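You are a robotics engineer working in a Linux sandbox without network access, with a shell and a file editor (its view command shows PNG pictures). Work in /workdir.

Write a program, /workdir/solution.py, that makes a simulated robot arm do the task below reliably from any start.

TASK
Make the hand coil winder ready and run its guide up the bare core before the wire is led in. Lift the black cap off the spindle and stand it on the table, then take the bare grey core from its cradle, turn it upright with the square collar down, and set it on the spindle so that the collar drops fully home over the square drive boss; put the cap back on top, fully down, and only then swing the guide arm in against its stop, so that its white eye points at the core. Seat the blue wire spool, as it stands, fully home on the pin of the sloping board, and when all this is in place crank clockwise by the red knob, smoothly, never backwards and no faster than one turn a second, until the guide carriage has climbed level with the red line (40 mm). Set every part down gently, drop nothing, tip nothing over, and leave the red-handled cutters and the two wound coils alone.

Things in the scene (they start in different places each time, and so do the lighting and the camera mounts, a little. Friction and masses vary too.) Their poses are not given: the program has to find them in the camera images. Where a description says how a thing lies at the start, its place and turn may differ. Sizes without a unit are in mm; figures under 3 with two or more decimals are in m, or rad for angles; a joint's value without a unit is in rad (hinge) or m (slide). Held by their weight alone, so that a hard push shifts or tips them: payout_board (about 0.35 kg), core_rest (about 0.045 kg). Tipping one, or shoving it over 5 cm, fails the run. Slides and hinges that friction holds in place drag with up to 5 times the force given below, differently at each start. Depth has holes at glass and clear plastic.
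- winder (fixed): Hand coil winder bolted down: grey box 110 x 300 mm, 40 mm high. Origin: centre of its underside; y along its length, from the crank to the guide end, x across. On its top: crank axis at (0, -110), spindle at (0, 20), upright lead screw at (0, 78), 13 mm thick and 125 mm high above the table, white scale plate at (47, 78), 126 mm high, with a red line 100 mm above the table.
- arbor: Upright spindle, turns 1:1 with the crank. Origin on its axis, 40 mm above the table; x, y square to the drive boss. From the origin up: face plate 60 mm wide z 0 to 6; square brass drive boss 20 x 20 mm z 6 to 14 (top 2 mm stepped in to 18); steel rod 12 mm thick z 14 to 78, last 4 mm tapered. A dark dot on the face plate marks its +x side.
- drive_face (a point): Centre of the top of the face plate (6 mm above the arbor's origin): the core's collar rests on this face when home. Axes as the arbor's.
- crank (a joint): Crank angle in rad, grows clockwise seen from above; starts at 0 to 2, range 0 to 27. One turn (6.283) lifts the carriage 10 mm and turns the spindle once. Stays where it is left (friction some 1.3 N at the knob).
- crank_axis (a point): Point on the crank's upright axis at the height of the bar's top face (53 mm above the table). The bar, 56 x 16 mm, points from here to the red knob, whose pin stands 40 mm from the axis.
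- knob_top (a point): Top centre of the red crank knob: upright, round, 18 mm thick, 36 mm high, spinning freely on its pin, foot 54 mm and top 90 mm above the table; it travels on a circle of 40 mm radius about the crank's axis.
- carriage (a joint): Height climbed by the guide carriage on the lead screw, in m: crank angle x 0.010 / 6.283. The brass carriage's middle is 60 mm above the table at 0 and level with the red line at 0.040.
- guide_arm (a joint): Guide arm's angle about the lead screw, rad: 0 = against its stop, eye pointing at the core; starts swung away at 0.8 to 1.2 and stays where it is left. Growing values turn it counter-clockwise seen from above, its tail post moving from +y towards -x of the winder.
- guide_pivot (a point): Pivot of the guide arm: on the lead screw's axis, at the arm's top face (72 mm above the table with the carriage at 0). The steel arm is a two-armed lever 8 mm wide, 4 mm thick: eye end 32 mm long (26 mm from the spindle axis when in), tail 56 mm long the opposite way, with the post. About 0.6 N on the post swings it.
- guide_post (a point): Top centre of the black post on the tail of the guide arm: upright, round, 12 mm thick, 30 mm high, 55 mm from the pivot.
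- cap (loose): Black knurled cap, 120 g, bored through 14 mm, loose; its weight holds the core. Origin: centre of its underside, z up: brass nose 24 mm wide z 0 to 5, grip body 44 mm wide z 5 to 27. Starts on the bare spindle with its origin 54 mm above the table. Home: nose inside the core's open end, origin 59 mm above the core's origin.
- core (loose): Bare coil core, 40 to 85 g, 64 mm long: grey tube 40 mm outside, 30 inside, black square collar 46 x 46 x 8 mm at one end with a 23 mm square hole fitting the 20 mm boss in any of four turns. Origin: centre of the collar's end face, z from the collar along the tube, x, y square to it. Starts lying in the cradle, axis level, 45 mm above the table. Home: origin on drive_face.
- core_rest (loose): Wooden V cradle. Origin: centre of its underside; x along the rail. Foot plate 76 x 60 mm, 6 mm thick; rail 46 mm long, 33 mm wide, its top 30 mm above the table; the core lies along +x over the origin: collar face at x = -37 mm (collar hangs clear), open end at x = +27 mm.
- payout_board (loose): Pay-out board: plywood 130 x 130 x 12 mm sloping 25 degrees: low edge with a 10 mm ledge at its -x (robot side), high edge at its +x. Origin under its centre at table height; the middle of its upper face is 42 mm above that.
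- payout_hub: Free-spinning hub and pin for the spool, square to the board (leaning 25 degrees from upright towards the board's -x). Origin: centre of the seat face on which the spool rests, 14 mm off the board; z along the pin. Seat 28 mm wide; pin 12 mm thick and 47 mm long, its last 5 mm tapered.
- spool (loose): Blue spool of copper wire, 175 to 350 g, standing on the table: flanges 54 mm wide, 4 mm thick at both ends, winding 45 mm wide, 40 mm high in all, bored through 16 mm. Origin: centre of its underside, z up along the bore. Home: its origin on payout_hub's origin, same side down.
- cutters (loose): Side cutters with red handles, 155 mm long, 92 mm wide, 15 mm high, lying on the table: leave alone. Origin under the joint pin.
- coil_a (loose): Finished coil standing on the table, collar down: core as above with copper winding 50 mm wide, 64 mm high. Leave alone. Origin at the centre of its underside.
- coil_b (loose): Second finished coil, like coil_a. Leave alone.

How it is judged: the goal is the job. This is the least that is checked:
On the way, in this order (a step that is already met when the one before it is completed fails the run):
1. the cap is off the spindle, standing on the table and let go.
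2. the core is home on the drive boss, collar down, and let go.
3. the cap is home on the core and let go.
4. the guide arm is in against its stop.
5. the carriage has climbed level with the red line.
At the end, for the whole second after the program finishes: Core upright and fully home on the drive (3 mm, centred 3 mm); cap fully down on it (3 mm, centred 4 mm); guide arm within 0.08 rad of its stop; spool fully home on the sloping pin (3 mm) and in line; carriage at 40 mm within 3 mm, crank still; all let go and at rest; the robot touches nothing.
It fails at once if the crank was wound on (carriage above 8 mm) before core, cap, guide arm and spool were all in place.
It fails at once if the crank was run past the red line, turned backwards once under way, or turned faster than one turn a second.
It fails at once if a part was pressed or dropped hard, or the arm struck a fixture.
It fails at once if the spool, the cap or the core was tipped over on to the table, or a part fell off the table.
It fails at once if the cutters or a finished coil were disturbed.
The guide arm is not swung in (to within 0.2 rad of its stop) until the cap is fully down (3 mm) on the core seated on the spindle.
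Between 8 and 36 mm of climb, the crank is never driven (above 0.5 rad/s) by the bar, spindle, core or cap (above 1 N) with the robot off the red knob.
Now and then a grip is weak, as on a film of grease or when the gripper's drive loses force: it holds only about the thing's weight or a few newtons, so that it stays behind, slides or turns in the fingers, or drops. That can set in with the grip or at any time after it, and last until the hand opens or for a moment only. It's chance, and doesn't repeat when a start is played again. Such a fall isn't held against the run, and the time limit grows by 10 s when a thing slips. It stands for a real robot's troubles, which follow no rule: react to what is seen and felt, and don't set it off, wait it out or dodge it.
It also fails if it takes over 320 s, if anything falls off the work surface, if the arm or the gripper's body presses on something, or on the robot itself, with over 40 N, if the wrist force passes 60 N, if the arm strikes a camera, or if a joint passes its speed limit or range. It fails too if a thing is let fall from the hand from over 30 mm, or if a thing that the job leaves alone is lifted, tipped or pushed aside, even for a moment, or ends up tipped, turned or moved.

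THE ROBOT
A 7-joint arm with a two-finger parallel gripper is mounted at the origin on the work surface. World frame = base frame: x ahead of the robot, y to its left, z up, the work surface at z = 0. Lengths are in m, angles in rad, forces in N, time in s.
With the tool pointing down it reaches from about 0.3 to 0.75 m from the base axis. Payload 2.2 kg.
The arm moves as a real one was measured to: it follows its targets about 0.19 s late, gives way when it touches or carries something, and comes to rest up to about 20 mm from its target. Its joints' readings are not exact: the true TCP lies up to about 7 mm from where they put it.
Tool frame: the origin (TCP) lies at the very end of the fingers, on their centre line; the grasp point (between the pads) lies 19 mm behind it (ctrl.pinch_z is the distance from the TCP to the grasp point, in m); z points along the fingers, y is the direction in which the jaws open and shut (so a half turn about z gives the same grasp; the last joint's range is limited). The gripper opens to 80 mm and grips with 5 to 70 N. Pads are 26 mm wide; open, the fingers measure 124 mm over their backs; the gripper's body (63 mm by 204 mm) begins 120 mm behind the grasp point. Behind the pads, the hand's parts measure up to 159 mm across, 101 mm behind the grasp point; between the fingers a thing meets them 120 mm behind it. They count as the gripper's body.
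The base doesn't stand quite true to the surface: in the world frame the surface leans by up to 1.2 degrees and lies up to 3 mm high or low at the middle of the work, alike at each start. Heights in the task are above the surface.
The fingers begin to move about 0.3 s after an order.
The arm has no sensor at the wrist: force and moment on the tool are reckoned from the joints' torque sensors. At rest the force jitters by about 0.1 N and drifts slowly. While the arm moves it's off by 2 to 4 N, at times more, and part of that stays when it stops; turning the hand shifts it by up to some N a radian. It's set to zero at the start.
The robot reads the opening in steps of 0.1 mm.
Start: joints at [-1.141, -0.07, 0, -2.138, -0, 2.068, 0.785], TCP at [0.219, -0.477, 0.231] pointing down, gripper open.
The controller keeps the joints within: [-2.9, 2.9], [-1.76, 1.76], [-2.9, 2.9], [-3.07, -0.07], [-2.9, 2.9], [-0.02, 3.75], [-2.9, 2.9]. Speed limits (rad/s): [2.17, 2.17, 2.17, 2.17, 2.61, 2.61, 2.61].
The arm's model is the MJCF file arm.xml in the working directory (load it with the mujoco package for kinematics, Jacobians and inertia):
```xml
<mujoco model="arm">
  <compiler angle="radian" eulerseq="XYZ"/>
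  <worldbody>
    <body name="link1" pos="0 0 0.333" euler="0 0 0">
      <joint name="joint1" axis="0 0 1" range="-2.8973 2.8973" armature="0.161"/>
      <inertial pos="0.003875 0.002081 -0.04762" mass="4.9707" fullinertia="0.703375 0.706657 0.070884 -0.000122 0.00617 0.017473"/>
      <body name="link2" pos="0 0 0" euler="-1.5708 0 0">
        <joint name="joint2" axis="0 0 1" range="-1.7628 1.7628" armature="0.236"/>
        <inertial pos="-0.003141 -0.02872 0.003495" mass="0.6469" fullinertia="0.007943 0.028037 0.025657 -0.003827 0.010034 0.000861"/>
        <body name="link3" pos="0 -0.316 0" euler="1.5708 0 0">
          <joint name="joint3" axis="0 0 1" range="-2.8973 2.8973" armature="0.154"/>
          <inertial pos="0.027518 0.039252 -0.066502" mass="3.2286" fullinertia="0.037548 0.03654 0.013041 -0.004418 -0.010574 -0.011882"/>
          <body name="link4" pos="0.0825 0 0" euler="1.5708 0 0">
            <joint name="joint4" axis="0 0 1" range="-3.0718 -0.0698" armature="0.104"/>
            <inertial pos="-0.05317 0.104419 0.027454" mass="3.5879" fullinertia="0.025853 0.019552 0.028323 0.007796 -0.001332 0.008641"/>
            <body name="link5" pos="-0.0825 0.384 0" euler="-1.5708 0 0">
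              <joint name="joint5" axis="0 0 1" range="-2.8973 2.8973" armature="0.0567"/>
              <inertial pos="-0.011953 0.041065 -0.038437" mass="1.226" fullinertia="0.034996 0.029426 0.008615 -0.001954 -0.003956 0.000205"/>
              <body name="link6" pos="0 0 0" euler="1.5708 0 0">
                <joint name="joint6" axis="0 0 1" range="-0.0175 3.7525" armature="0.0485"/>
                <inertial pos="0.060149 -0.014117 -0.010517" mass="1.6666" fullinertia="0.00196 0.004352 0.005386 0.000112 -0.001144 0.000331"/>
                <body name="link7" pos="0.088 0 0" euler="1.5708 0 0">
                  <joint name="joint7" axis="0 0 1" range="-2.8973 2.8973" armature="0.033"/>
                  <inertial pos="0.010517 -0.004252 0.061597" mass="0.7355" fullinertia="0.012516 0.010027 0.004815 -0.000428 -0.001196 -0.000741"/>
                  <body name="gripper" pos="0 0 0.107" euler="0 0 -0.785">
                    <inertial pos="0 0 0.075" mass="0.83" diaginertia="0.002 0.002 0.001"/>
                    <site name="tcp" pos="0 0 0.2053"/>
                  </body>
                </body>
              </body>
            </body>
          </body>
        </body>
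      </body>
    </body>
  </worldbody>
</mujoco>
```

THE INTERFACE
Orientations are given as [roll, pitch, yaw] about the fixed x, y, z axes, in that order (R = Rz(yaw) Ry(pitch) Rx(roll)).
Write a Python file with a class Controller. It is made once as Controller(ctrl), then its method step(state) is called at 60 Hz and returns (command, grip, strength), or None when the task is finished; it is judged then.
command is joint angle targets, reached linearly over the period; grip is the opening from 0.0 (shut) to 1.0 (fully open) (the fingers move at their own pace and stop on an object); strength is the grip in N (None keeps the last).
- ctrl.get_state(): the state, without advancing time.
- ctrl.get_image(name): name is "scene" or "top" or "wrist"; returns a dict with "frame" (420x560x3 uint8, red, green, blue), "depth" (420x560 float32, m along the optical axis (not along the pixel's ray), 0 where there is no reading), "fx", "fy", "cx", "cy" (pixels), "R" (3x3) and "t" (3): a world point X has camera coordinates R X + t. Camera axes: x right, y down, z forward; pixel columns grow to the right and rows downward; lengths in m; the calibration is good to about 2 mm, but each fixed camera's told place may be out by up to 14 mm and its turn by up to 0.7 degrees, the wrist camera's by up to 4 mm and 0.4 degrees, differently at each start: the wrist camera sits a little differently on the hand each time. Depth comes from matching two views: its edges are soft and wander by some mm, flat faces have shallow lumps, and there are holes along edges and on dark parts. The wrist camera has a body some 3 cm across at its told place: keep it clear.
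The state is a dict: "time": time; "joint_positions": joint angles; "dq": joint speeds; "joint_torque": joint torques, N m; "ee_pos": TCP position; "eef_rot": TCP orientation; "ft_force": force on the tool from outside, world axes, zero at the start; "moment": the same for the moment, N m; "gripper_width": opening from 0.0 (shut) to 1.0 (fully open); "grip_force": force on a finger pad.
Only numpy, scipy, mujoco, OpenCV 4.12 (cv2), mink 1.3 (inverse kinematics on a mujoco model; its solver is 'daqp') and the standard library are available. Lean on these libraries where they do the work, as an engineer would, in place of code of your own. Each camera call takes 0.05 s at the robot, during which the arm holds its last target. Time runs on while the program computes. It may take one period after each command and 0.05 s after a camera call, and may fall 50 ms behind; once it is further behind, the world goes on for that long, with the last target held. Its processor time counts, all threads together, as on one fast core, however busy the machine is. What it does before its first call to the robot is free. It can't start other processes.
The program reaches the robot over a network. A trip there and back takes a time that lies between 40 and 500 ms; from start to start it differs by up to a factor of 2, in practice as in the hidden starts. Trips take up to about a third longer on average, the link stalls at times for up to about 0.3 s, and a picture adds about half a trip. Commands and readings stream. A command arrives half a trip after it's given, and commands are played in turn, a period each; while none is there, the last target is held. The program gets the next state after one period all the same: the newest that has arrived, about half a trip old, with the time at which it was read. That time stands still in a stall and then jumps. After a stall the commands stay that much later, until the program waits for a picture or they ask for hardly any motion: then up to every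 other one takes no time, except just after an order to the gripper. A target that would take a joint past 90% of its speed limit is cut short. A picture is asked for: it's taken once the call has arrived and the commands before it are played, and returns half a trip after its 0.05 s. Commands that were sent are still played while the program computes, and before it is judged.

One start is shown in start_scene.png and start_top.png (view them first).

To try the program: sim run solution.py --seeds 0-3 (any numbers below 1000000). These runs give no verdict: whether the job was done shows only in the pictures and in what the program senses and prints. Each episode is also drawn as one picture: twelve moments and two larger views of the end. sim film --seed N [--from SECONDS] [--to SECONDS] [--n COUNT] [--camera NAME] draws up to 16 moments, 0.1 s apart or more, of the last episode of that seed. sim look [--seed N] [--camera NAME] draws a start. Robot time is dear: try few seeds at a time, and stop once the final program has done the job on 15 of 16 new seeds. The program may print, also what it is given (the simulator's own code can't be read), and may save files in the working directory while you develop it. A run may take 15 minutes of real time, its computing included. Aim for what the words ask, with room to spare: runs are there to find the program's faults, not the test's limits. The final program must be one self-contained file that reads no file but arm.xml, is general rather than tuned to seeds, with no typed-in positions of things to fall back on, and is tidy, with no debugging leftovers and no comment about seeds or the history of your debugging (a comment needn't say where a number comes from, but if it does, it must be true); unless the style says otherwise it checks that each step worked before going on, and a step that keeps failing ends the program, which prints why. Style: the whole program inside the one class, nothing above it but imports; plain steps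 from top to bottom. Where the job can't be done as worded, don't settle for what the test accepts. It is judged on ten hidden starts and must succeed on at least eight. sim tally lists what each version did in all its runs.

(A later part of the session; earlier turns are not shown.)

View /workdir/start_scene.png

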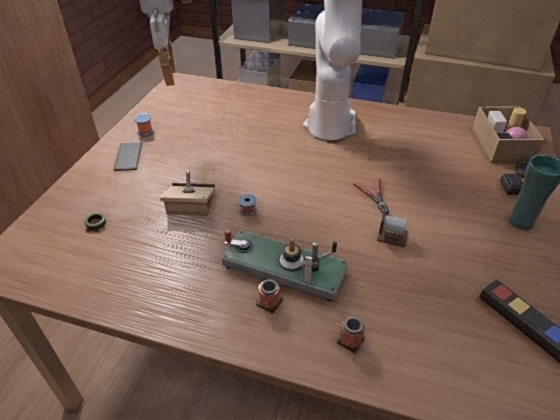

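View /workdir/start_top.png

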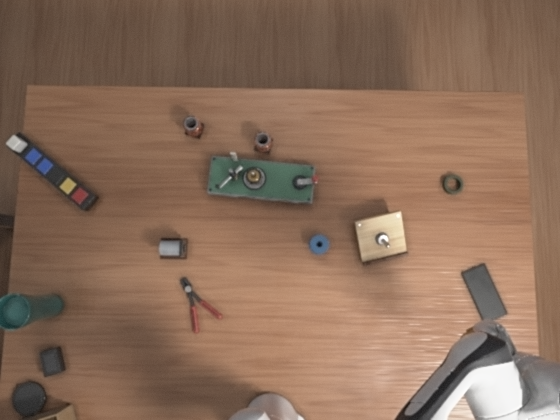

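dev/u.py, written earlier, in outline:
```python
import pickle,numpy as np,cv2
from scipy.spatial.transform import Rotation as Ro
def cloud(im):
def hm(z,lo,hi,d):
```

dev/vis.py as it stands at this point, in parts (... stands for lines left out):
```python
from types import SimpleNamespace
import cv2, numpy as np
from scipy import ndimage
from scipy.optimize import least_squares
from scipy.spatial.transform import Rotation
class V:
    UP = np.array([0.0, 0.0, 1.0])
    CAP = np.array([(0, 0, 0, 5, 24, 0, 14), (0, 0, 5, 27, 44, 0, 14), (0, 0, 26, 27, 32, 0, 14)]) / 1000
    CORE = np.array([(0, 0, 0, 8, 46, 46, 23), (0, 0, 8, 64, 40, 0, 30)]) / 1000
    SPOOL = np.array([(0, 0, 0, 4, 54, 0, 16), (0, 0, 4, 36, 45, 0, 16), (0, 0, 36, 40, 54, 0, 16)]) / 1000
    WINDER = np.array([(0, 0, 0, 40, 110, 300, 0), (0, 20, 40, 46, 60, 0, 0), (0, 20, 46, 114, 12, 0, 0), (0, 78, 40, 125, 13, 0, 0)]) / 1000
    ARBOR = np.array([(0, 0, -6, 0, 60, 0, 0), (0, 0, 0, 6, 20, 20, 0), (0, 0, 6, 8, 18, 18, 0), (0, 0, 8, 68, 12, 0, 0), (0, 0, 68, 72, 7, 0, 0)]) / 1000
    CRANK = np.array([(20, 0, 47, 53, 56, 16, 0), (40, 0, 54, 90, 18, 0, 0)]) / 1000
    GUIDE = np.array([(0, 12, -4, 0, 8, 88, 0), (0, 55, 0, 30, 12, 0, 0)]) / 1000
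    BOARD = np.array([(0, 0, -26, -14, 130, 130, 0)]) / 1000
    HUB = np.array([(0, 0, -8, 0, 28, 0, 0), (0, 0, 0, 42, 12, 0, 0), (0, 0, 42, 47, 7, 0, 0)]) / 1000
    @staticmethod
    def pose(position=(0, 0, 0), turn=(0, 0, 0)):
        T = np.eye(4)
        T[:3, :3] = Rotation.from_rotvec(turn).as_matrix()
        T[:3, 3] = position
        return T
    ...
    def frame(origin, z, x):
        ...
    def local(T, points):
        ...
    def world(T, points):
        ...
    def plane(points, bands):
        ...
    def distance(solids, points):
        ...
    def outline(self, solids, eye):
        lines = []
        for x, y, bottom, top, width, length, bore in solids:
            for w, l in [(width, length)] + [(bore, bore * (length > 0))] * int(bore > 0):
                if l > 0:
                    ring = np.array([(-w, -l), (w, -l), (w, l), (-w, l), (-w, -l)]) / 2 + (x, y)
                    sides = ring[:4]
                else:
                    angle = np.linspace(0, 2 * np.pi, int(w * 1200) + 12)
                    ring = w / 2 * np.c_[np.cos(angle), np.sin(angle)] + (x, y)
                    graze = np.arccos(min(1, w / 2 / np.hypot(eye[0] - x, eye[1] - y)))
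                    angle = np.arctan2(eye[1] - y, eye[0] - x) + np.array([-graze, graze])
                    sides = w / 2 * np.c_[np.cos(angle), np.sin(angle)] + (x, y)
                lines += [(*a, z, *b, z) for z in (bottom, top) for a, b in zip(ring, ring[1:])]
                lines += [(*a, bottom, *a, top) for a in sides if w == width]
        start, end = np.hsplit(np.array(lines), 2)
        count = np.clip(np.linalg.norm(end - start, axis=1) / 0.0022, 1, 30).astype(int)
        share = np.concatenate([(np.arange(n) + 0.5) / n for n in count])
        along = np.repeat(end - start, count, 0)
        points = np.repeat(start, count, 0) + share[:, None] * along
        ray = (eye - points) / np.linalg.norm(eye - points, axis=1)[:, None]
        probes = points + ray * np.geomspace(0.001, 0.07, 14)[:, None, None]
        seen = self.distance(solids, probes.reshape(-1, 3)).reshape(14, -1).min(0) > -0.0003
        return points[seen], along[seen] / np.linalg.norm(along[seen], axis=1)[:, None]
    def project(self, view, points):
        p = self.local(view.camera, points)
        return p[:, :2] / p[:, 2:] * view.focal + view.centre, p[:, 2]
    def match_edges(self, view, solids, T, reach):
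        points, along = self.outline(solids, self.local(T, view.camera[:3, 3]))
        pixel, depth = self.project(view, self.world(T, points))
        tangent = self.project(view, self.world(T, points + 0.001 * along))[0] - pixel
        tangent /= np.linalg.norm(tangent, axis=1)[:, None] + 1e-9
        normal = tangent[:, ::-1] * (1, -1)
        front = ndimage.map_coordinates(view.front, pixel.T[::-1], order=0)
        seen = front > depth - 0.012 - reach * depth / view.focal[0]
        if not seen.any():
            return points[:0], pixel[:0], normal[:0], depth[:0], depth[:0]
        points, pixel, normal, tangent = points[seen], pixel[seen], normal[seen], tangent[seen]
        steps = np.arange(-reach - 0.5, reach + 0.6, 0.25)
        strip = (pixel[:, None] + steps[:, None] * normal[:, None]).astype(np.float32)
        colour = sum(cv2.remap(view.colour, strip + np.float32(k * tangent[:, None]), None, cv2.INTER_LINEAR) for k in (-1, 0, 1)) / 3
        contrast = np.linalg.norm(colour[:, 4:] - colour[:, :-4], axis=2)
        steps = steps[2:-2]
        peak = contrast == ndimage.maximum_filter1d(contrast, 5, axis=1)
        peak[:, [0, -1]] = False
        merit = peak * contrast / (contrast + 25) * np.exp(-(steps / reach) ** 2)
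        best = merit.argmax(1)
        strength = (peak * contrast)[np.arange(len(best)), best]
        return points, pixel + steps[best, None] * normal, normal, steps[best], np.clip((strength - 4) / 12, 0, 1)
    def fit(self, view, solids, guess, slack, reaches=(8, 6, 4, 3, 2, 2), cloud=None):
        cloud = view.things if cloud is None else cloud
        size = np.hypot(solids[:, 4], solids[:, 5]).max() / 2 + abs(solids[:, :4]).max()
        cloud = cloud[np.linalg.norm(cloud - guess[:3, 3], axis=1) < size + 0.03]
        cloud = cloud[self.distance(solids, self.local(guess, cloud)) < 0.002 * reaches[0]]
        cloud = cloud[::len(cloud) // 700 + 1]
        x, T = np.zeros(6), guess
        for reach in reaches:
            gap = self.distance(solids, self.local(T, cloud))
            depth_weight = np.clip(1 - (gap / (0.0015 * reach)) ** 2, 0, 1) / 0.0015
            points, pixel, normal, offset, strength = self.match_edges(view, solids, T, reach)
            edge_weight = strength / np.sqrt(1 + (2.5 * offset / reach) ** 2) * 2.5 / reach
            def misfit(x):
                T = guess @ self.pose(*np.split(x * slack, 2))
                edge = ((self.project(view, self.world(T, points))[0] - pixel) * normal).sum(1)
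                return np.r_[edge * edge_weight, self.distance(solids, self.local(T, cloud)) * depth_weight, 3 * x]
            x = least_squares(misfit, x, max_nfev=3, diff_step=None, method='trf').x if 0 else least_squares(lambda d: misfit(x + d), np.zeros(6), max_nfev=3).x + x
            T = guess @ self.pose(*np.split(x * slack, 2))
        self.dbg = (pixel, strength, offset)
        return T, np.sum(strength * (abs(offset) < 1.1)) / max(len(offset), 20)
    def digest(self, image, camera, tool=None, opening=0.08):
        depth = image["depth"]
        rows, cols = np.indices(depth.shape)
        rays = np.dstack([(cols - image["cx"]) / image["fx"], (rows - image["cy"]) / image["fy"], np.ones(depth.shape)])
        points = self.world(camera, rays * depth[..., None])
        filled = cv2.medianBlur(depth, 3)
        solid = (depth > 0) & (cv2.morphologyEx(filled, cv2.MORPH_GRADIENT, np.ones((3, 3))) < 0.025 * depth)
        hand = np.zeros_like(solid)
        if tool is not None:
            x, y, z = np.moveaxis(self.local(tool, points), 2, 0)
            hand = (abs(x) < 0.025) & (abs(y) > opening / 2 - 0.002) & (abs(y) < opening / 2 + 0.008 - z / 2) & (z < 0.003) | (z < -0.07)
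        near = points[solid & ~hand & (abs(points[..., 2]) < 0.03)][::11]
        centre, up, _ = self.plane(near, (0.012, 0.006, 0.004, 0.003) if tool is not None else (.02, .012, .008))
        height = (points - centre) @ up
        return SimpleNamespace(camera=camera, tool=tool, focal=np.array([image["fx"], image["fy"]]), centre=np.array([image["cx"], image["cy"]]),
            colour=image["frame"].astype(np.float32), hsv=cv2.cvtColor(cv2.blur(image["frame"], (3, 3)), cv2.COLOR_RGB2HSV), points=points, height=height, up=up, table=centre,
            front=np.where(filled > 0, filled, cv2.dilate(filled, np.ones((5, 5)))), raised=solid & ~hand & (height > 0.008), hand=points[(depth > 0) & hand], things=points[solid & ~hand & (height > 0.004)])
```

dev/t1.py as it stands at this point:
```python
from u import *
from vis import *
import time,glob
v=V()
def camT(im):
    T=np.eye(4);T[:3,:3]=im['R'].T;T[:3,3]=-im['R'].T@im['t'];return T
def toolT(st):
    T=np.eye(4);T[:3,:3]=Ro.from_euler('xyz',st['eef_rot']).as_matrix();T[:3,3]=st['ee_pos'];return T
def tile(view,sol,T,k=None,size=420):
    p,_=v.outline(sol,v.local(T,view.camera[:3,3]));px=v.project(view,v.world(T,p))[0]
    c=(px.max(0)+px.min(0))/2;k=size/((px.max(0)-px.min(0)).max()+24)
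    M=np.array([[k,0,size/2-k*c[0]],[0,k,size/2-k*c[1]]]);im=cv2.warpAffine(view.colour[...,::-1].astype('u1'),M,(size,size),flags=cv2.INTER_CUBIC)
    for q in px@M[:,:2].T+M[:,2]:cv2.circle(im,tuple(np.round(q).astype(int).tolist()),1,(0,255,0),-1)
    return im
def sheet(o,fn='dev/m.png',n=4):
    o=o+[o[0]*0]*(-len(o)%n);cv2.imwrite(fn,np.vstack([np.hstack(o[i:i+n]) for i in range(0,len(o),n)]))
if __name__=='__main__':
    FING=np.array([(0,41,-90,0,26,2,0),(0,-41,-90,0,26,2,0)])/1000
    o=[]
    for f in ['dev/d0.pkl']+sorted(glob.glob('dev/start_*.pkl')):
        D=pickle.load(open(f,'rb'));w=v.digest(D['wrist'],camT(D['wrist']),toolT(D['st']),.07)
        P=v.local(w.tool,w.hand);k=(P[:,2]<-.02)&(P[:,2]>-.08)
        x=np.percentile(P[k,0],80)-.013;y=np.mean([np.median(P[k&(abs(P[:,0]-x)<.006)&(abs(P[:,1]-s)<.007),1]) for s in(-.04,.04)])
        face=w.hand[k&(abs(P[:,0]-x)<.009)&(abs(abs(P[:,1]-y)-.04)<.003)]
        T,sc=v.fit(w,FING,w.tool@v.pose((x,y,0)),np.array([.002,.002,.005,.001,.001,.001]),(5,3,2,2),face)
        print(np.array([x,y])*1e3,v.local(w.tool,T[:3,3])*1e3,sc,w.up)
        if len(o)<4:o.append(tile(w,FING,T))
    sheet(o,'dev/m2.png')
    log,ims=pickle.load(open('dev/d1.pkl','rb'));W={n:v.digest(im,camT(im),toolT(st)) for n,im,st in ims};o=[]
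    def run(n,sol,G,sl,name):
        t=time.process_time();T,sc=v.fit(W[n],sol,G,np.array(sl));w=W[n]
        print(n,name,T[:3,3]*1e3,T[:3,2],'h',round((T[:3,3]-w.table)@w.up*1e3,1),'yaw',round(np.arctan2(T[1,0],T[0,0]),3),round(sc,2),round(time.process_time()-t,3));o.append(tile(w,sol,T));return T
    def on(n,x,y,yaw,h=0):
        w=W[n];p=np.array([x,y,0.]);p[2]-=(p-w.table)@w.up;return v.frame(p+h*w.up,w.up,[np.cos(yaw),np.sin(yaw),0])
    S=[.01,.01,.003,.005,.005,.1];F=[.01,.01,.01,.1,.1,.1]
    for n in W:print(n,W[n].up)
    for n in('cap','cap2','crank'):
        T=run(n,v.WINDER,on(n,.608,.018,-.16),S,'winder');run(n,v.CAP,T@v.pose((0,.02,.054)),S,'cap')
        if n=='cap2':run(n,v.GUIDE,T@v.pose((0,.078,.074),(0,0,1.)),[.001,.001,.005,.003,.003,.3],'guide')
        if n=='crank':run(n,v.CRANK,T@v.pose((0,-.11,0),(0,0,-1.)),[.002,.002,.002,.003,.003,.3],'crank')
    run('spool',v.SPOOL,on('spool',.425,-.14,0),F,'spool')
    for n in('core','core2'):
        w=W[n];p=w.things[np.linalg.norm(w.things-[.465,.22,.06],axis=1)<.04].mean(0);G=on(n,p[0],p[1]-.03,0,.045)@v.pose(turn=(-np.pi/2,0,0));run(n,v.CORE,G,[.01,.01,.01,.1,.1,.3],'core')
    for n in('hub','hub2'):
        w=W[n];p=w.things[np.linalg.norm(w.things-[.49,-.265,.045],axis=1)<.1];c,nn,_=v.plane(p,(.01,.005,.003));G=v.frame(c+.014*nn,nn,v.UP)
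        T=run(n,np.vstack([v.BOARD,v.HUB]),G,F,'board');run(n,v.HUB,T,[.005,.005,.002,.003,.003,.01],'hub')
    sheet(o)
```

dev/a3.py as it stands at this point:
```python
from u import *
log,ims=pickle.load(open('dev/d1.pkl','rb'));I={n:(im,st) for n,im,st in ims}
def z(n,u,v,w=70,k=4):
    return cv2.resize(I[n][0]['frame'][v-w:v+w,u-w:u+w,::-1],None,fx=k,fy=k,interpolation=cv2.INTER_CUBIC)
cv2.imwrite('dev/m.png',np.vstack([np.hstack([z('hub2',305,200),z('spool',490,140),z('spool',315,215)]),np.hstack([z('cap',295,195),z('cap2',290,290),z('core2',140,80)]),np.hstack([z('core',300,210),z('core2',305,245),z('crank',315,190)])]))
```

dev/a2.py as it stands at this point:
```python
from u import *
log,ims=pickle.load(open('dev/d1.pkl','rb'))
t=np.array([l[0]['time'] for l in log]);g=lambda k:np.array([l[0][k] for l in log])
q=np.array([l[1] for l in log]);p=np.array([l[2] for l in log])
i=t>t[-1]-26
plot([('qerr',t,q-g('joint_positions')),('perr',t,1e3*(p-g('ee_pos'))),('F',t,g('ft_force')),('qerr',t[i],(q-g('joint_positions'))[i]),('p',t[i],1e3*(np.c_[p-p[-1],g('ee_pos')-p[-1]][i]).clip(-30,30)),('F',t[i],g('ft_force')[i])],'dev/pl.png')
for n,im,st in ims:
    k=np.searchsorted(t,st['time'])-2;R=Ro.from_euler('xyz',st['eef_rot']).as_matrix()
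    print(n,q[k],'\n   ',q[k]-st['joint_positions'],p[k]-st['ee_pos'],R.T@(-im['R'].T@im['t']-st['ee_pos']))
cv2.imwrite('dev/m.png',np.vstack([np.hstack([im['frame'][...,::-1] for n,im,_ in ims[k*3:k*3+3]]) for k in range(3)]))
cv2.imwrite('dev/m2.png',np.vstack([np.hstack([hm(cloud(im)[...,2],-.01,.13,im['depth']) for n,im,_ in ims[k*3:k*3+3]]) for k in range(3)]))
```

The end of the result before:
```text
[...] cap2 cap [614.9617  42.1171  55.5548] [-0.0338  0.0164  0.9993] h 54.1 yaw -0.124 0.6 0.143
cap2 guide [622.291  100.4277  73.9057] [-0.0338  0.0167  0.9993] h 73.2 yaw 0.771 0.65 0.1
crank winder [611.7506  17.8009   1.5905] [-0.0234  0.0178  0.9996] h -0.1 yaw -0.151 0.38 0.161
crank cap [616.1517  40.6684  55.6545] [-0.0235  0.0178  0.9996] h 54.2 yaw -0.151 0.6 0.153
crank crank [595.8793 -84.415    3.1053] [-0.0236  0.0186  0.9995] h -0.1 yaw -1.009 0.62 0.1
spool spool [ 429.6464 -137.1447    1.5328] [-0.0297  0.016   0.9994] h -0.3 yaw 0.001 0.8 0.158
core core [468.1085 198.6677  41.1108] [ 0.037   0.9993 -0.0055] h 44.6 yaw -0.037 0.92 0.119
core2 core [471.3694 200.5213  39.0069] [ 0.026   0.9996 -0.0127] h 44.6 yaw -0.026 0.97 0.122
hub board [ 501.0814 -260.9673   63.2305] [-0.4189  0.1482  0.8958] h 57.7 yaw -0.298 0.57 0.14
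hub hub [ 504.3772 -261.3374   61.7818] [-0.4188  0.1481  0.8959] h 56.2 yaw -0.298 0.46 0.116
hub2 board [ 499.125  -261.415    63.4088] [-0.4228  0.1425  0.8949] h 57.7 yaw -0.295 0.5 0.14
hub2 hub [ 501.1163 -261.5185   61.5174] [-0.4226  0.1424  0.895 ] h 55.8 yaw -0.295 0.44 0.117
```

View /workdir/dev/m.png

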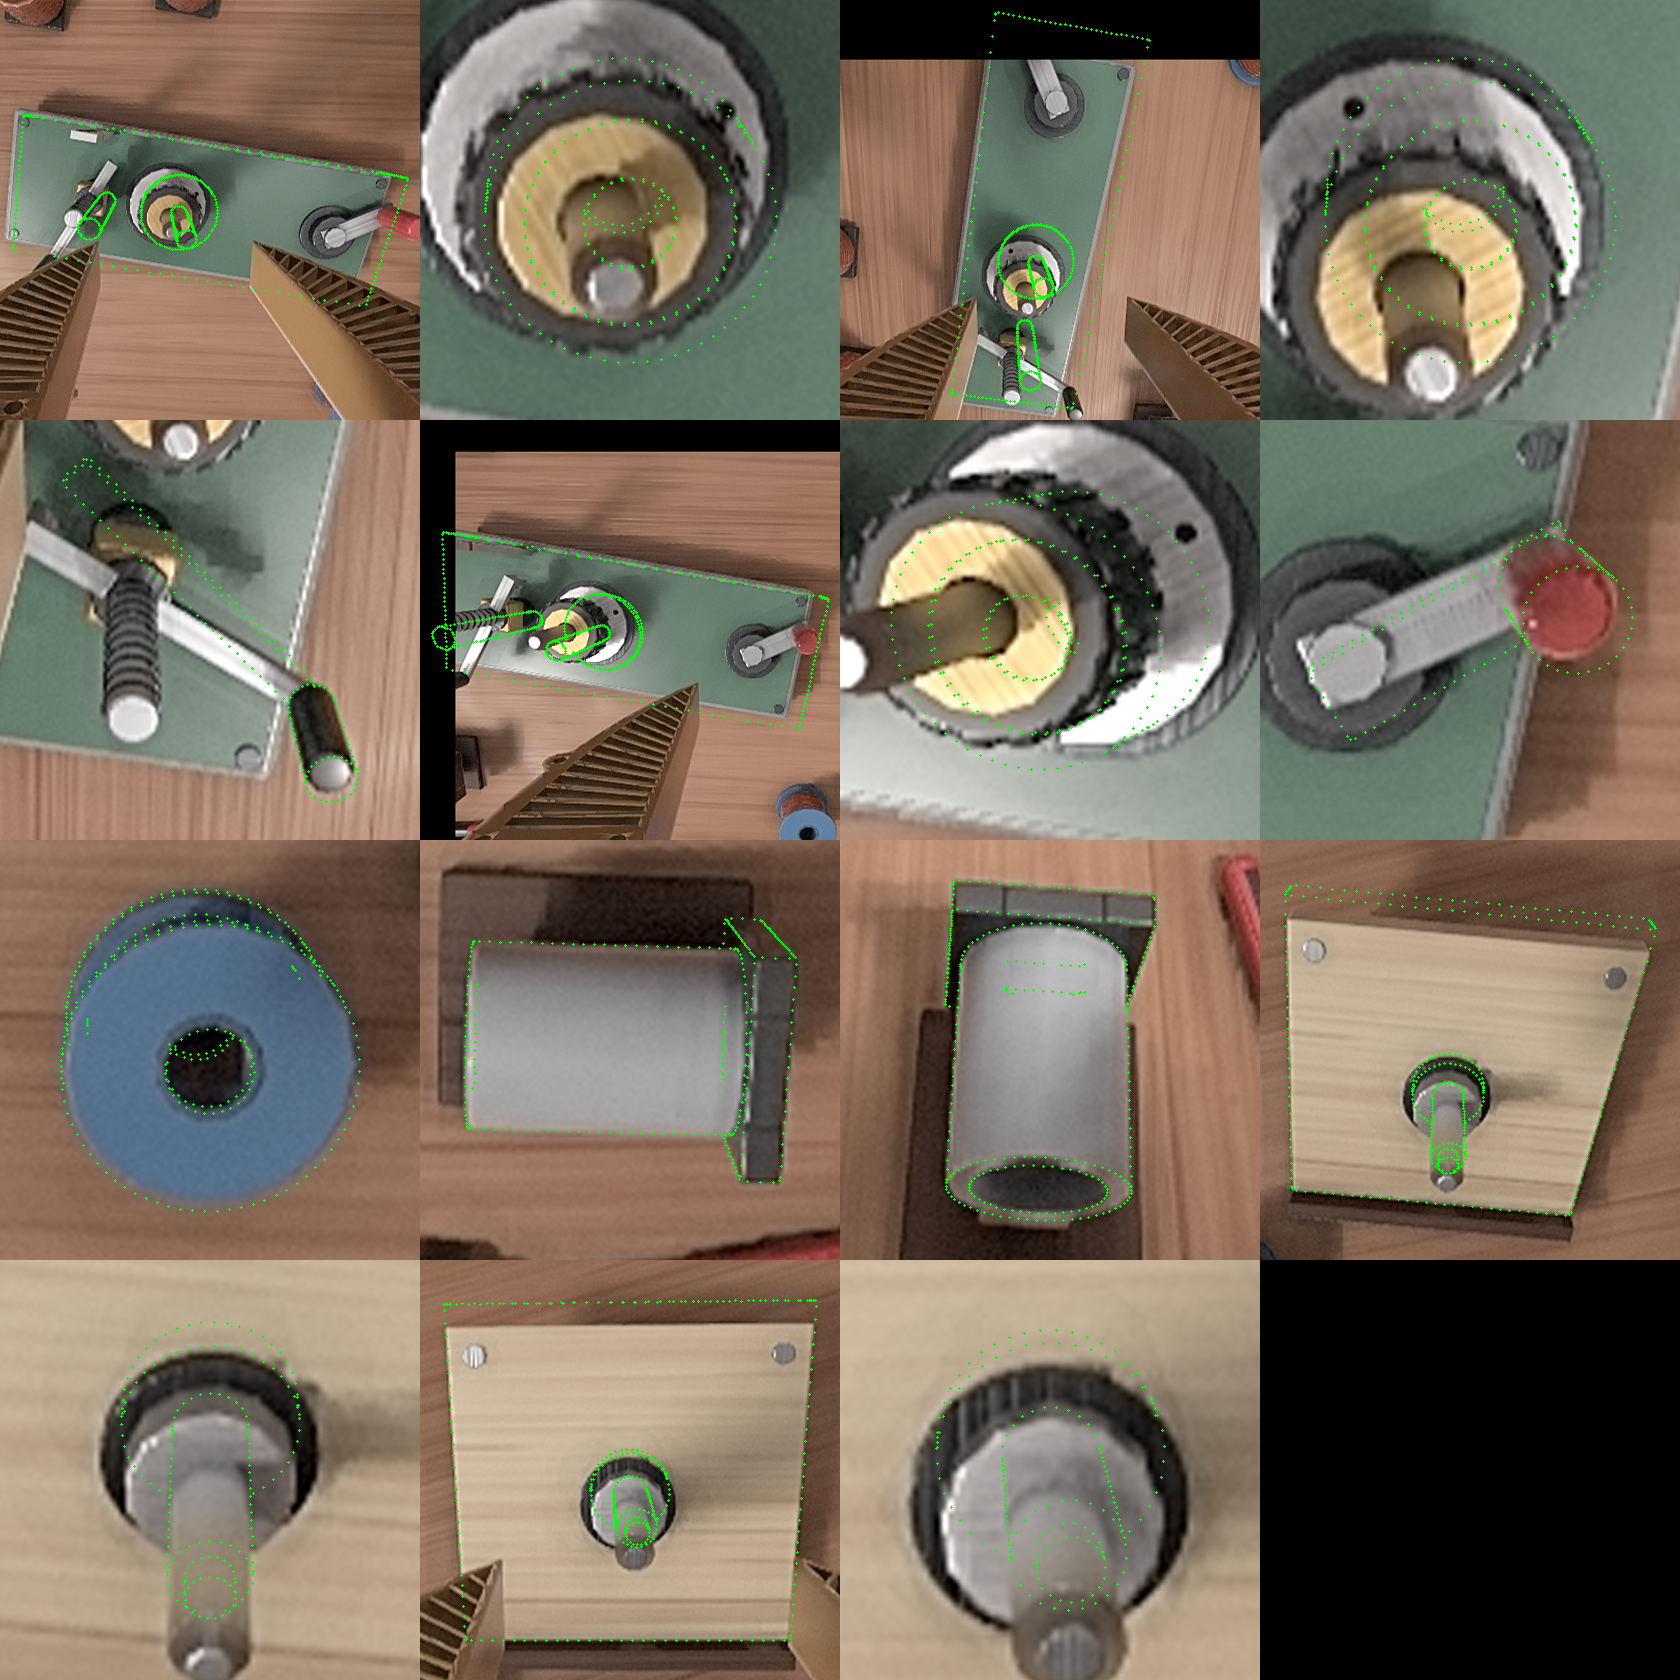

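```bash
cd /workdir; python - <<'E'
s=open('dev/vis.py').read()
s=s.replace("""ray * np.geomspace(0.001, 0.07, 14)[:, None, None]""","""ray * np.linspace(0.03, 0.26, 24)[:, None, None] ** 2""").replace("reshape(14, -1)","reshape(24, -1)")
s=s.replace("""    def match_edges(self, view, solids, T, reach):
""","""    def visible_edges(self, view, solids, T, margin):
""").replace("""        seen = front > depth - 0.012 - reach * depth / view.focal[0]
        if not seen.any():
            return points[:0], pixel[:0], normal[:0], depth[:0], depth[:0]
        points, pixel, normal, tangent = points[seen], pixel[seen], normal[seen], tangent[seen]
""","""        seen = front > depth - margin
        return points[seen], pixel[seen], normal[seen]
    def edge_score(self, view, pixel, normal):
        xx, xy, yy = np.moveaxis(cv2.remap(view.gradient, pixel.astype(np.float32), None, cv2.INTER_LINEAR), 2, 0)
        across = xx * normal[:, 0] ** 2 + 2 * xy * normal[:, 0] * normal[:, 1] + yy * normal[:, 1] ** 2
        return (np.maximum(2 * across - xx - yy, 0) / (xx + yy + 60)).sum(1) / max(len(normal), 30)
    def search(self, view, solids, guess, span, axis):
        points, _, normal = self.visible_edges(view, solids, guess, 0.03)
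        pick = slice(None, None, len(points) // 250 + 1)
        grid = np.arange(-span, span + 1e-6, 0.001)
        shifts = np.stack(np.meshgrid(grid, grid), -1).reshape(-1, 2) @ self.frame(np.zeros(3), axis, (1, 0.3, 0.2))[:3, :2].T
        pixel = self.project(view, self.world(guess, points[pick]) + shifts[:, None])[0]
        return self.pose(shifts[self.edge_score(view, pixel, normal[pick]).argmax()]) @ guess
    def match_edges(self, view, solids, T, reach):
        points, pixel, normal = self.visible_edges(view, solids, T, 0.012 + 0.001 * reach)
        tangent = normal[:, ::-1] * (1, -1)
""")
s=s.replace("return p[:, :2] / p[:, 2:] * view.focal + view.centre, p[:, 2]","return p[..., :2] / p[..., 2:] * view.focal + view.centre, p[..., 2]")
s=s.replace("""        return T, np.sum(strength * (abs(offset) < 1.1)) / max(len(offset), 20)""","""        _, pixel, normal = self.visible_edges(view, solids, T, 0.012)
        return T, self.edge_score(view, pixel[None], normal)[0]""")
s=s.replace("""        return SimpleNamespace(camera""","""        gx, gy = (cv2.Sobel(image["frame"], cv2.CV_32F, *order, scale=1 / 8) for order in ((1, 0), (0, 1)))
        gradient = np.dstack([(gx * gx).sum(2), (gx * gy).sum(2), (gy * gy).sum(2)])
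        return SimpleNamespace(gradient=gradient, camera""")
s=s.replace("reaches=(8, 6, 4, 3, 2, 2)","reaches=(4, 3, 2, 2)")
s=s.replace("WINDER = np.array([(0, 0, 0, 40, 110, 300, 0),","WINDER = np.array([(0, 0, 0, 40, 110, 300, 0), (0, 0, 39.8, 40, 104, 294, 0), (0,20,40,41,68,0,0), (0,-110,40,41,42,0,0),")
s=s.replace("HUB = np.array([","HUB = np.array([(0,0,-14,-10,36,0,0),")
open('dev/vis.py','w').write(s)
s=open('dev/t1.py').read()
s=s.replace("t=time.process_time();T,sc=v.fit(W[n],sol,G,np.array(sl))","t=time.process_time();G=v.search(W[n],sol,G,.014,G[:3,2] if G[2,2]>.5 else W[n].up) if sl[0]>.004 else G;T,sc=v.fit(W[n],sol,G,np.array(sl));REC.append((name,W[n],T))").replace("v=V()","v=V();REC=[]").replace("on(n,.608,.018,-.16)","on(n,.612,.028,-.16)").replace("for f in ['dev/d0.pkl']+sorted(glob.glob('dev/start_*.pkl'))","for f in ['dev/d0.pkl']").replace("(0,0,1.))","(0,0,1.1))").replace("(0,0,-1.))","(0,0,-.9))")
s+='''
    def sweep(name,x,y,zs,ds):
        S=np.zeros((len(zs),len(ds)))
        for nm,w,T in REC:
            if nm!=name:continue
            for i,z in enumerate(zs):
                for j,d in enumerate(ds):
                    _,px,nn=v.visible_edges(w,np.array([(x,y,z-.01,z,d,0,0)])/1000,T,.004);S[i,j]+=v.edge_score(w,px[None],nn)[0] if len(px) else 0
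        pk=np.argwhere(S==ndimage.maximum_filter(S,3));print(name,x,y,sorted([(round(S[i,j],2).item(),zs[i].item(),ds[j].item()) for i,j in pk])[::-1][:4])
    sweep('winder',0,20,np.arange(39,48),np.arange(56,72));sweep('winder',0,-110,np.arange(39,50),np.arange(24,46));sweep('cap',0,0,np.arange(24,30),np.arange(28,47))
    sweep('hub',0,0,np.arange(-15,3),np.arange(24,42));sweep('hub',0,0,np.arange(40,50),np.arange(4,14));sweep('spool',0,0,np.arange(38,43),np.r_[np.arange(13,22,.5),np.arange(50,56,.5)])
'''
open('dev/t1.py','w').write(s)
E
python dev/t1.py
```

View /workdir/dev/m.png

```text
[-2.7925  0.4219] [-2.4462  0.479   0.2101] 0.5569647067081434 [-0.0179  0.0287  0.9994]
hub [-0.0219  0.0219  0.9995]
hub2 [-0.0202  0.022   0.9996]
spool [-0.0224  0.019   0.9996]
crank [-0.0233  0.0178  0.9996]
cap [-0.0247  0.0143  0.9996]
cap2 [-0.0327  0.0173  0.9993]
cap3 [-0.006   0.0008  1.    ]
core [-0.0238  0.0074  0.9997]
core2 [-0.0328  0.0113  0.9994]
free [-0.0249  0.014   0.9996]
cap winder [617.4191  29.9393   1.4878] [-0.0235  0.0126  0.9996] h -0.1 yaw -0.157 0.69 0.221
cap cap [619.0115  50.4898  55.3425] [-0.0237  0.0124  0.9996] h 54.0 yaw -0.157 0.73 0.086
cap2 winder [620.7884  31.8948   1.6384] [-0.0331  0.0183  0.9993] h -0.1 yaw -0.162 0.67 0.198
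cap2 cap [622.3348  52.9232  55.565 ] [-0.0337  0.0186  0.9993] h 54.1 yaw -0.162 0.78 0.086
cap2 guide [631.2328 109.2049  74.1567] [-0.0332  0.0184  0.9993] h 73.3 yaw 0.98 0.62 0.043
crank winder [617.5984  27.8698   1.5825] [-0.0233  0.0179  0.9996] h -0.1 yaw -0.158 0.63 0.178
crank cap [619.2994  48.7584  55.5738] [-0.0232  0.0187  0.9996] h 54.2 yaw -0.158 0.82 0.088
crank crank [600.3898 -80.4359   3.2362] [-0.0231  0.0174  0.9996] h 0.0 yaw -1.064 0.51 0.046
spool spool [ 429.6773 -137.166     1.5323] [-0.0299  0.0169  0.9994] h -0.3 yaw -0.001 0.71 0.1
core core [468.1061 198.6027  41.2236] [ 0.0381  0.9993 -0.0067] h 44.7 yaw -0.038 0.65 0.073
core2 core [471.3602 200.5077  39.0117] [ 0.0254  0.9996 -0.0124] h 44.6 yaw -0.025 0.84 0.07
hub board [ 494.2289 -259.31     59.7362] [-0.424   0.1466  0.8937] h 54.4 yaw -0.297 0.8 0.113
hub hub [ 494.3625 -259.3549   59.7925] [-0.4241  0.1465  0.8937] h 54.4 yaw -0.297 0.76 0.08
hub2 board [ 492.5556 -259.03     59.7952] [-0.4217  0.1463  0.8949] h 54.3 yaw -0.294 0.79 0.108
hub2 hub [ 492.6759 -259.0628   59.7855] [-0.4218  0.1464  0.8948] h 54.3 yaw -0.294 0.76 0.08
winder 0 20 [(2.82, 44, 59), (2.2, 41, 69)]
winder 0 -110 [(2.01, 39, 44), (1.99, 42, 43), (1.83, 43, 33), (1.79, 48, 31)]
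cap 0 0 [(2.85, 27, 32), (2.06, 25, 40), (1.68, 27, 44), (1.63, 25, 46)]
hub 0 0 [(1.9, -12, 36), (1.76, 0, 28), (1.68, -7, 28), (0.0, -14, 24)]
hub 0 0 [(1.59, 43, 12), (1.42, 46, 7), (0.0, 40, 4)]
spool 0 0 [(0.87, 38, 17.0), (0.86, 38, 15.5), (0.81, 42, 17.5), (0.81, 41, 18.5)]
```

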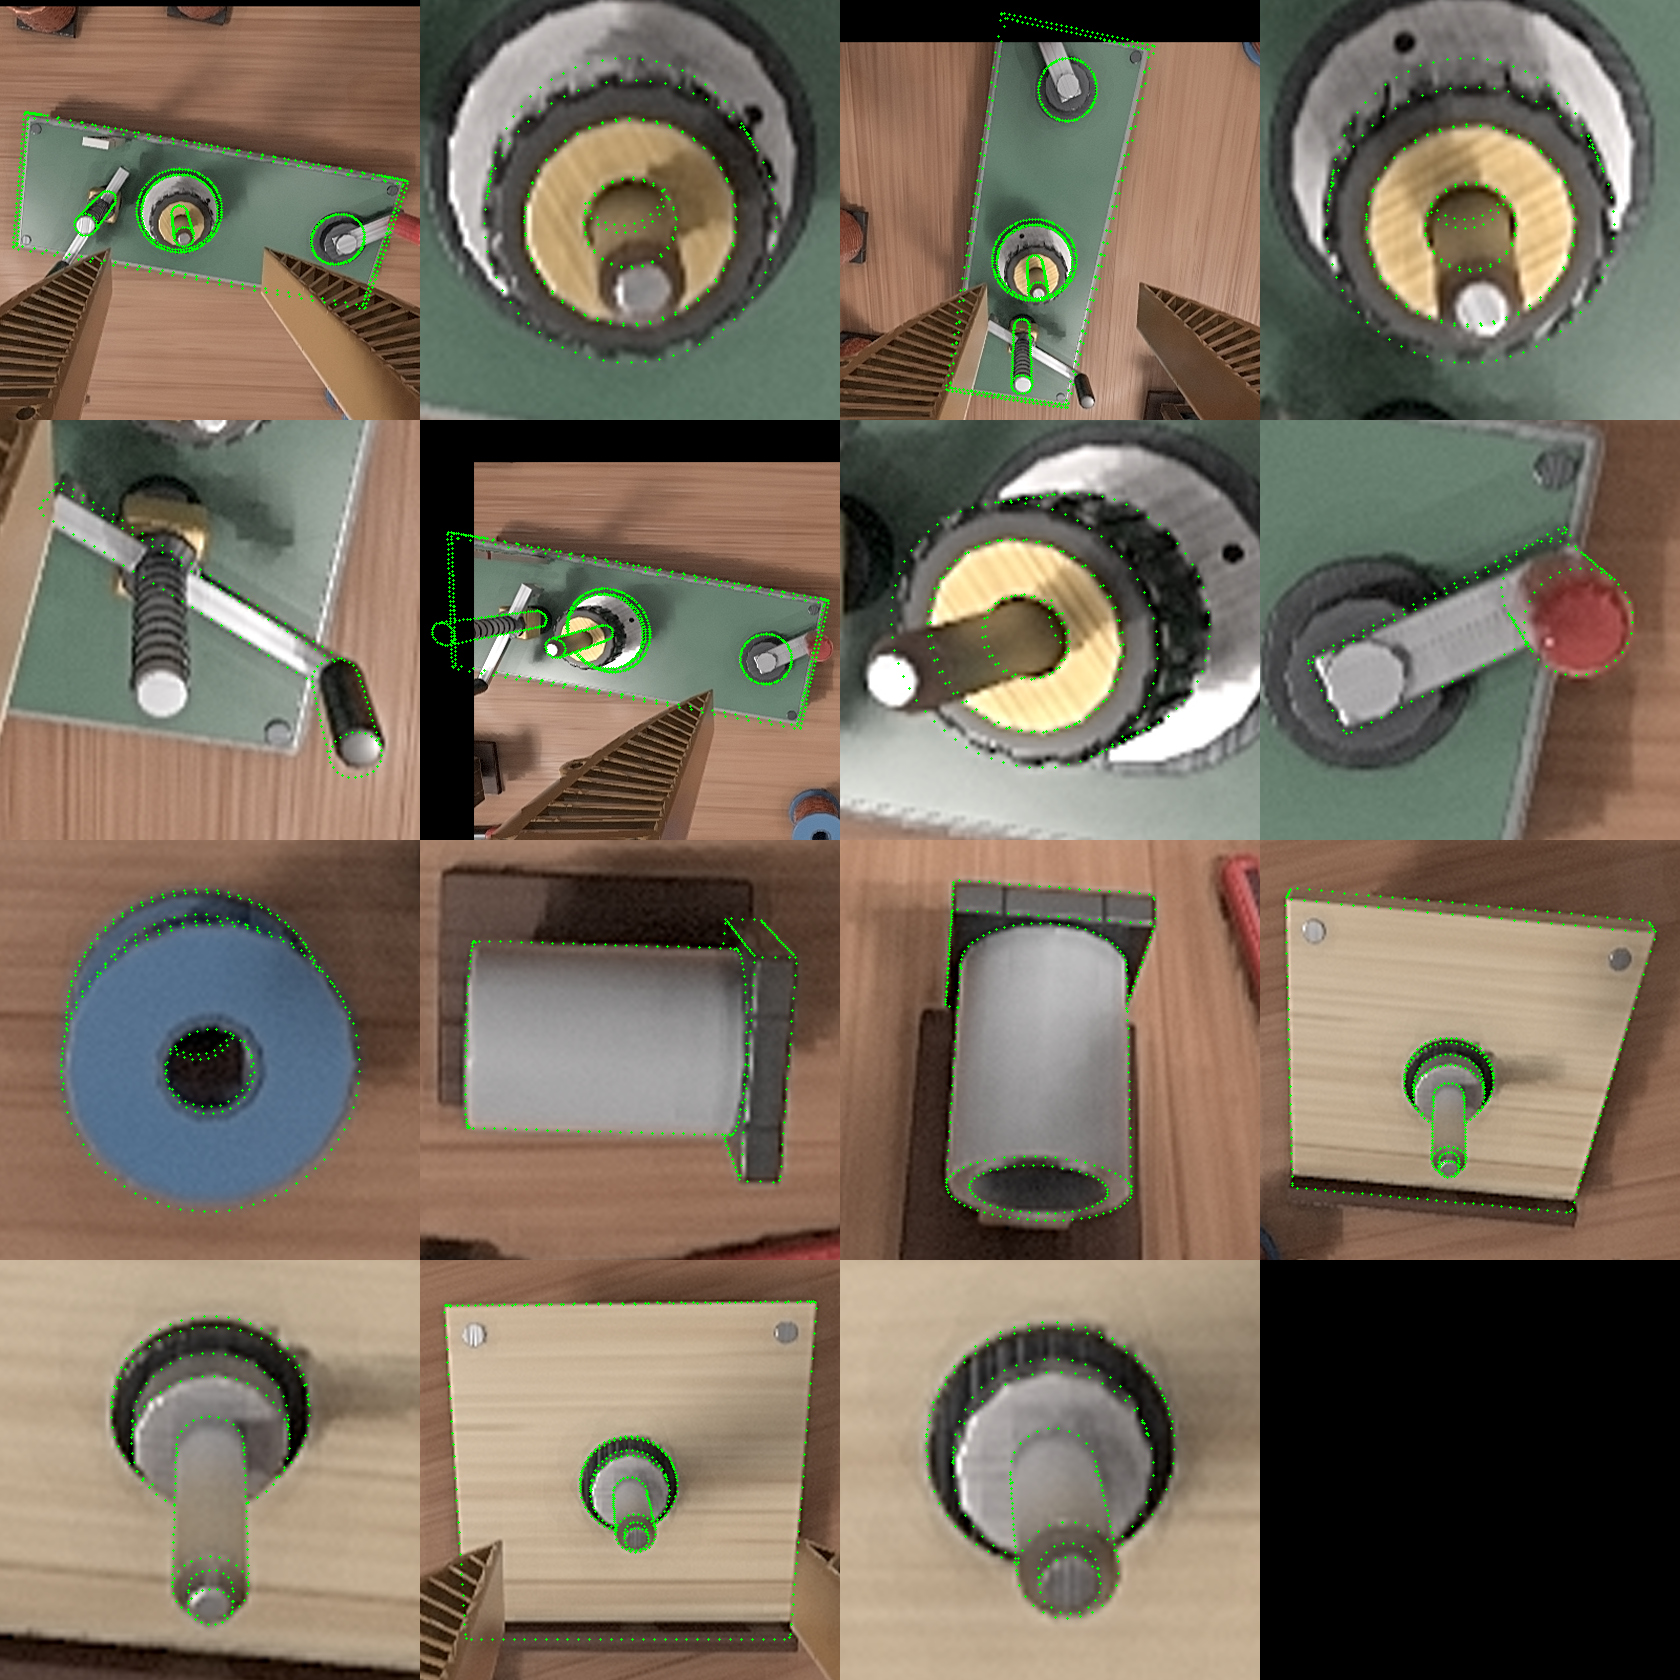

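```bash
cd /workdir; cat > solution.py <<'E'
from collections import deque
from types import SimpleNamespace

import cv2
import mink
import mujoco
import numpy as np
from scipy import ndimage
from scipy.interpolate import CubicSpline
from scipy.optimize import least_squares
from scipy.spatial import cKDTree
from scipy.spatial.transform import Rotation


class Controller:
    """Makes the coil winder ready and cranks its guide up to the red line.

    The job is a generator that yields one command per period; read it from job() downwards.
    The top camera says roughly where things are. The wrist camera then fits their known shapes
    to edges and depth, a held part and its seat in the same picture, so that errors cancel.
    Poses are 4 x 4 matrices in the base frame.
    """

    class Setback(Exception):
        """A step went wrong; trying it again may mend that."""

    class Failure(Exception):
        """A step kept going wrong."""

    # Shapes are stacks of upright solids, in mm: x, y, bottom, top, width, length (0 = round), bore.
    CAP = np.array([(0, 0, 0, 5, 24, 0, 14), (0, 0, 5, 27, 44, 0, 14), (0, 0, 26.8, 27, 32, 0, 14)]) / 1000
    CORE = np.array([(0, 0, 0, 8, 46, 46, 23), (0, 0, 8, 64, 40, 0, 30)]) / 1000
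    SPOOL = np.array([(0, 0, 0, 4, 54, 0, 16), (0, 0, 4, 36, 45, 0, 16), (0, 0, 36, 40, 54, 0, 16)]) / 1000
    WINDER = np.array([(0, 0, 0, 40, 110, 300, 0), (0, 0, 39.8, 40, 104, 294, 0), (0, -110, 40, 41, 43, 0, 0),
                       (0, 20, 40, 41, 69, 0, 0), (0, 20, 41, 46, 60, 0, 0), (0, 20, 46, 114, 12, 0, 0),
                       (0, 78, 40, 125, 13, 0, 0)]) / 1000
    ARBOR = np.array([(0, 0, -6, -5, 69, 0, 0), (0, 0, -5, 0, 60, 0, 0), (0, 0, 0, 6, 20, 20, 0),
                      (0, 0, 6, 8, 18, 18, 0), (0, 0, 8, 68, 12, 0, 0), (0, 0, 68, 72, 7, 0, 0)]) / 1000
    CRANK = np.array([(20, 0, 47, 53, 56, 16, 0), (40, 0, 54, 90, 18, 0, 0)]) / 1000
    GUIDE = np.array([(0, 12, -4, 0, 8, 88, 0), (0, 55, 0, 30, 12, 0, 0)]) / 1000
    PAYOUT = np.array([(0, 0, -26, -14, 130, 130, 0), (0, 0, -14, -12, 36, 0, 0), (0, 0, -12, 0, 28, 0, 0),
                       (0, 0, 0, 42.5, 12, 0, 0), (0, 0, 42.5, 47, 7, 0, 0)]) / 1000
    PADS = np.array([(0, 41, -90, 0, 26, 2, 0), (0, -41, -90, 0, 26, 2, 0)]) / 1000

    # The arm as a spring and damper with dry friction, fitted to its logged motion.
    JOINT_SPRING = np.diag([36.5, 27.0, 47.6, 21.8, 26.6, 28.7, 10.0])
    JOINT_DAMPER = np.diag([4.7, 6.1, 5.15, 5.1, 2.55, 2.4, 1.0])
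    FLANGE_SPRING = np.diag([383.0] * 3 + [12.9] * 3)
    FLANGE_DAMPER = np.diag([35.6] * 3 + [1.74] * 3)
    FRICTION = 0.9 * np.array([0.72, 1.01, 0.68, 0.87, 0.54, 0.91, 0.43])
    SAG = 2.8

    RATE = 60
    STROKE = 0.08
    UP = np.array([0.0, 0.0, 1.0])
    CLEAR_HEIGHT = 0.145
    CLIMB_PER_RAD = 0.010 / (2 * np.pi)
    RED_LINE = 0.040
    CRANK_SPEED = 0.3 * 2 * np.pi
    TRIES = 5

    def __init__(self, ctrl):
        self.ctrl = ctrl
        self.model = mujoco.MjModel.from_xml_path("arm.xml")
        self.data = mujoco.MjData(self.model)
        self.solver = mink.Configuration(self.model)
        self.tool_task = mink.FrameTask("tcp", "site", 1.0, 0.4, lm_damping=0.05)
        self.posture_task = mink.PostureTask(self.model, 0.003 * np.array([1, 1, 3, 1, 1, 1, 1]))
        self.limits = [mink.ConfigurationLimit(self.model, min_distance_from_limits=0.1)]

        # grip: height of the grasp point on the part, standing and lying; lean: of the hand, standing.
        self.cap = SimpleNamespace(name="cap", shape=self.CAP, width=0.044, length=0.027, weight=1.2,
                                   grip=(0.025, 0.016), lean=0.0, strength=35)
        self.core = SimpleNamespace(name="core", shape=self.CORE, width=0.040, length=0.064, weight=0.6,
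                                    grip=(0.050, 0.040), lean=0.0, strength=35)
        self.spool = SimpleNamespace(name="spool", shape=self.SPOOL, width=0.054, length=0.040, weight=2.6,
                                     grip=(0.030, 0.030), lean=-0.26, strength=55)

        self.opening, self.strength = self.STROKE, 20
        self.held = None
        self.way_out = self.UP
        self.trim = np.zeros(7)
        self.sense = np.zeros(7)
        self.plan = self.job()

    def step(self, state):
        self.state = state
        try:
            return next(self.plan, None)
        except (self.Failure, self.Setback) as why:
            print(f"Stopped at {state['time']:.0f} s: {why}")
            return None

    # ------------------------------------------------------------------ the job

    def job(self):
        self.command = np.array(self.state["joint_positions"])
        self.rebase()
        yield from self.persist("survey the table", self.survey)
        yield from self.persist("stand the cap on the table", self.park_cap)
        yield from self.persist("set the core on the spindle", self.seat_core)
        yield from self.persist("put the cap back", self.seat_cap)
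        yield from self.persist("swing the guide arm in", self.swing_guide)
        yield from self.persist("find the pay-out pin", self.find_pin)
        yield from self.persist("seat the spool", self.seat_spool)
        yield from self.persist("crank up to the red line", self.wind)

    def persist(self, title, action):
        for _ in range(self.TRIES):
            try:
                yield from action()
                print(f"{self.state['time']:5.1f} s  done: {title}")
                return
            except self.Setback as why:
                print(f"{self.state['time']:5.1f} s  setback: {why}")
                yield from self.back_off()
        raise self.Failure(f"could not {title} in {self.TRIES} tries")

    def survey(self):
        self.calibrate_wrist()
        top = self.top_view()
        rough, self.hub, self.core.at, self.spool.at = self.read_layout(top)
        self.winder = rough
        self.tall = top.things[:0]
        yield from self.travel(self.over_winder())
        view = yield from self.look()
        self.winder = self.search(view, self.WINDER, self.level(view, rough), 0.035, view.up)
        self.fit_winder(view)

        # The winder, seen by both cameras, tells how far out the top camera is.
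        self.top_error = self.winder[:3, 3] - rough[:3, 3]
        self.hub = self.shifted(self.hub, self.top_error)
        self.core.at, self.spool.at = self.core.at + self.top_error, self.spool.at + self.top_error
        self.cap.at = self.world(self.winder, (0, 0.020, 0.07))
        self.clutter = top.points[top.raised][::2] + self.top_error
        self.tall = self.clutter[(self.clutter[:, 2] > 0.1) & (self.distance(self.WINDER, self.local(self.winder, self.clutter)) > 0.06)]
        self.crank_angle = 1.0
        self.arbor_turn = -self.fit_crank(view)
        self.parking = self.free_spot(view, self.cap.at)

    def park_cap(self):
        def standing(view, pose):
            return pose[:3, 2] @ view.up > 0.98 and abs((pose[:3, 3] - view.table) @ view.up) < 0.003

        yield from self.transfer(self.cap, lambda: self.set_down(self.parking), standing)

    def seat_core(self):
        def home(view):
            if view is not None:
                self.fit_arbor(view)
            return self.drive_face()

        yield from self.transfer(self.core, lambda: self.place(home, 0.072, ledge=0.008, spins=4),
                                 lambda view, pose: self.on_spindle(view, pose, 0.0))

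    def seat_cap(self):
        def home(view):
            if view is not None:
                self.fit_winder(view)
            return self.drive_face() @ self.pose((0, 0, 0.059))

        yield from self.transfer(self.cap, lambda: self.place(home, 0.013),
                                 lambda view, pose: self.on_spindle(view, pose, 0.059))

    def swing_guide(self):
        """Straddle the post without gripping it and lead it round to the stop."""
        angle, climb = yield from self.inspect_guide()
        if abs(angle) < 0.04:
            return

        def at_post(turn):
            pivot = self.winder @ self.pose((0, 0.078, 0.072 + climb), (0, 0, turn + np.pi / 2))
            return pivot @ self.pose((0.055, 0, 0.010), (np.pi, 0, 0))

        self.opening = 0.032
        yield from self.travel(self.shifted(at_post(angle), 0.06 * self.UP))
        self.fit_winder((yield from self.look()))
        yield from self.approach(at_post(angle))
        yield from self.move_fingers(0.017)
        yield from self.follow([at_post(a) for a in np.linspace(angle, 0.12, 10)], 2.5, firm=False)
        yield from self.follow([at_post(a) for a in np.linspace(0.12, -0.22, 5)], 1.8, firm=False)
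        yield from self.rest(firm=False)
        yield from self.let_go(0.034)
        yield from self.rise()
        angle, _ = yield from self.inspect_guide()
        if abs(angle) > 0.04:
            raise self.Setback(f"the guide arm is {angle:.2f} rad from its stop")

    def find_pin(self):
        yield from self.travel(self.overhead(self.hub[:3, 3], 0.15, 0.0))
        view = yield from self.look()
        board = view.things[np.linalg.norm(view.things - self.hub[:3, 3], axis=1) < 0.06]
        if len(board) < 500:
            raise self.Setback("the pay-out board is not in view")
        centre, normal, _ = self.plane(board, (0.008, 0.004, 0.002))
        origin = self.hub[:3, 3] + normal * (0.014 - (self.hub[:3, 3] - centre) @ normal)
        self.hub = self.frame(origin, normal, view.up)
        self.fit_hub(view, 0.03)

    def seat_spool(self):
        def home(view):
            if view is not None:
                self.fit_hub(view, 0.012)
            return self.hub

        def on_pin(view, pose):
            return self.is_home(pose, self.hub, 0.02, 0.2) and self.is_home(pose, home(view), 0.0025, 0.08, 0.004)

        yield from self.transfer(self.spool, lambda: self.place(home, 0.047), on_pin)

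    def wind(self):
        goal = self.RED_LINE / self.CLIMB_PER_RAD
        yield from self.inspect_crank()
        if self.crank_angle < goal - 0.6:
            yield from self.grip_knob()
            yield from self.turn_crank(goal)
            yield from self.let_go(0.045)
            yield from self.rise()
            yield from self.inspect_crank()
        if abs(self.crank_angle - goal) > 0.6:
            raise self.Setback(f"the carriage stands at {1000 * self.crank_angle * self.CLIMB_PER_RAD:.1f} mm")

    # ------------------------------------------------------------------ guide arm and crank

    def inspect_guide(self):
        self.opening = self.STROKE
        yield from self.travel(self.over_winder())
        view = yield from self.look()
        self.fit_winder(view)
        return self.fit_guide(view)

    def inspect_crank(self):
        """Read the crank's angle from the knob, and check the count of turns on the carriage."""
        angle, climb = yield from self.inspect_guide()
        self.fit_crank(self.view)
        if abs(climb - self.crank_angle * self.CLIMB_PER_RAD) > 0.004:
            raise self.Setback("the carriage's height and the crank's angle disagree")
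        if abs(angle) > 0.06:
            yield from self.swing_guide()

    def grip_knob(self):
        """Close along the bar, so that closing does not turn the crank."""
        def at_knob(side):
            return self.crank_frame() @ self.pose((0.040, 0, 0.063), (0, 0, side * np.pi / 2)) @ self.pose(turn=(np.pi, 0, 0))

        side = min((-1, 1), key=lambda s: abs(self.posture(at_knob(s))[6]))
        self.opening = 0.045
        yield from self.travel(self.shifted(at_knob(side), 0.06 * self.UP))
        view = yield from self.look()
        self.fit_winder(view)
        self.fit_crank(view)
        yield from self.approach(at_knob(side))
        yield from self.close_on("knob", 0.018, 30)

    def turn_crank(self, goal):
        """Lead the knob round at a steady pace, counting the angle from where the hand really is."""
        start, first = self.target(), self.crank_angle
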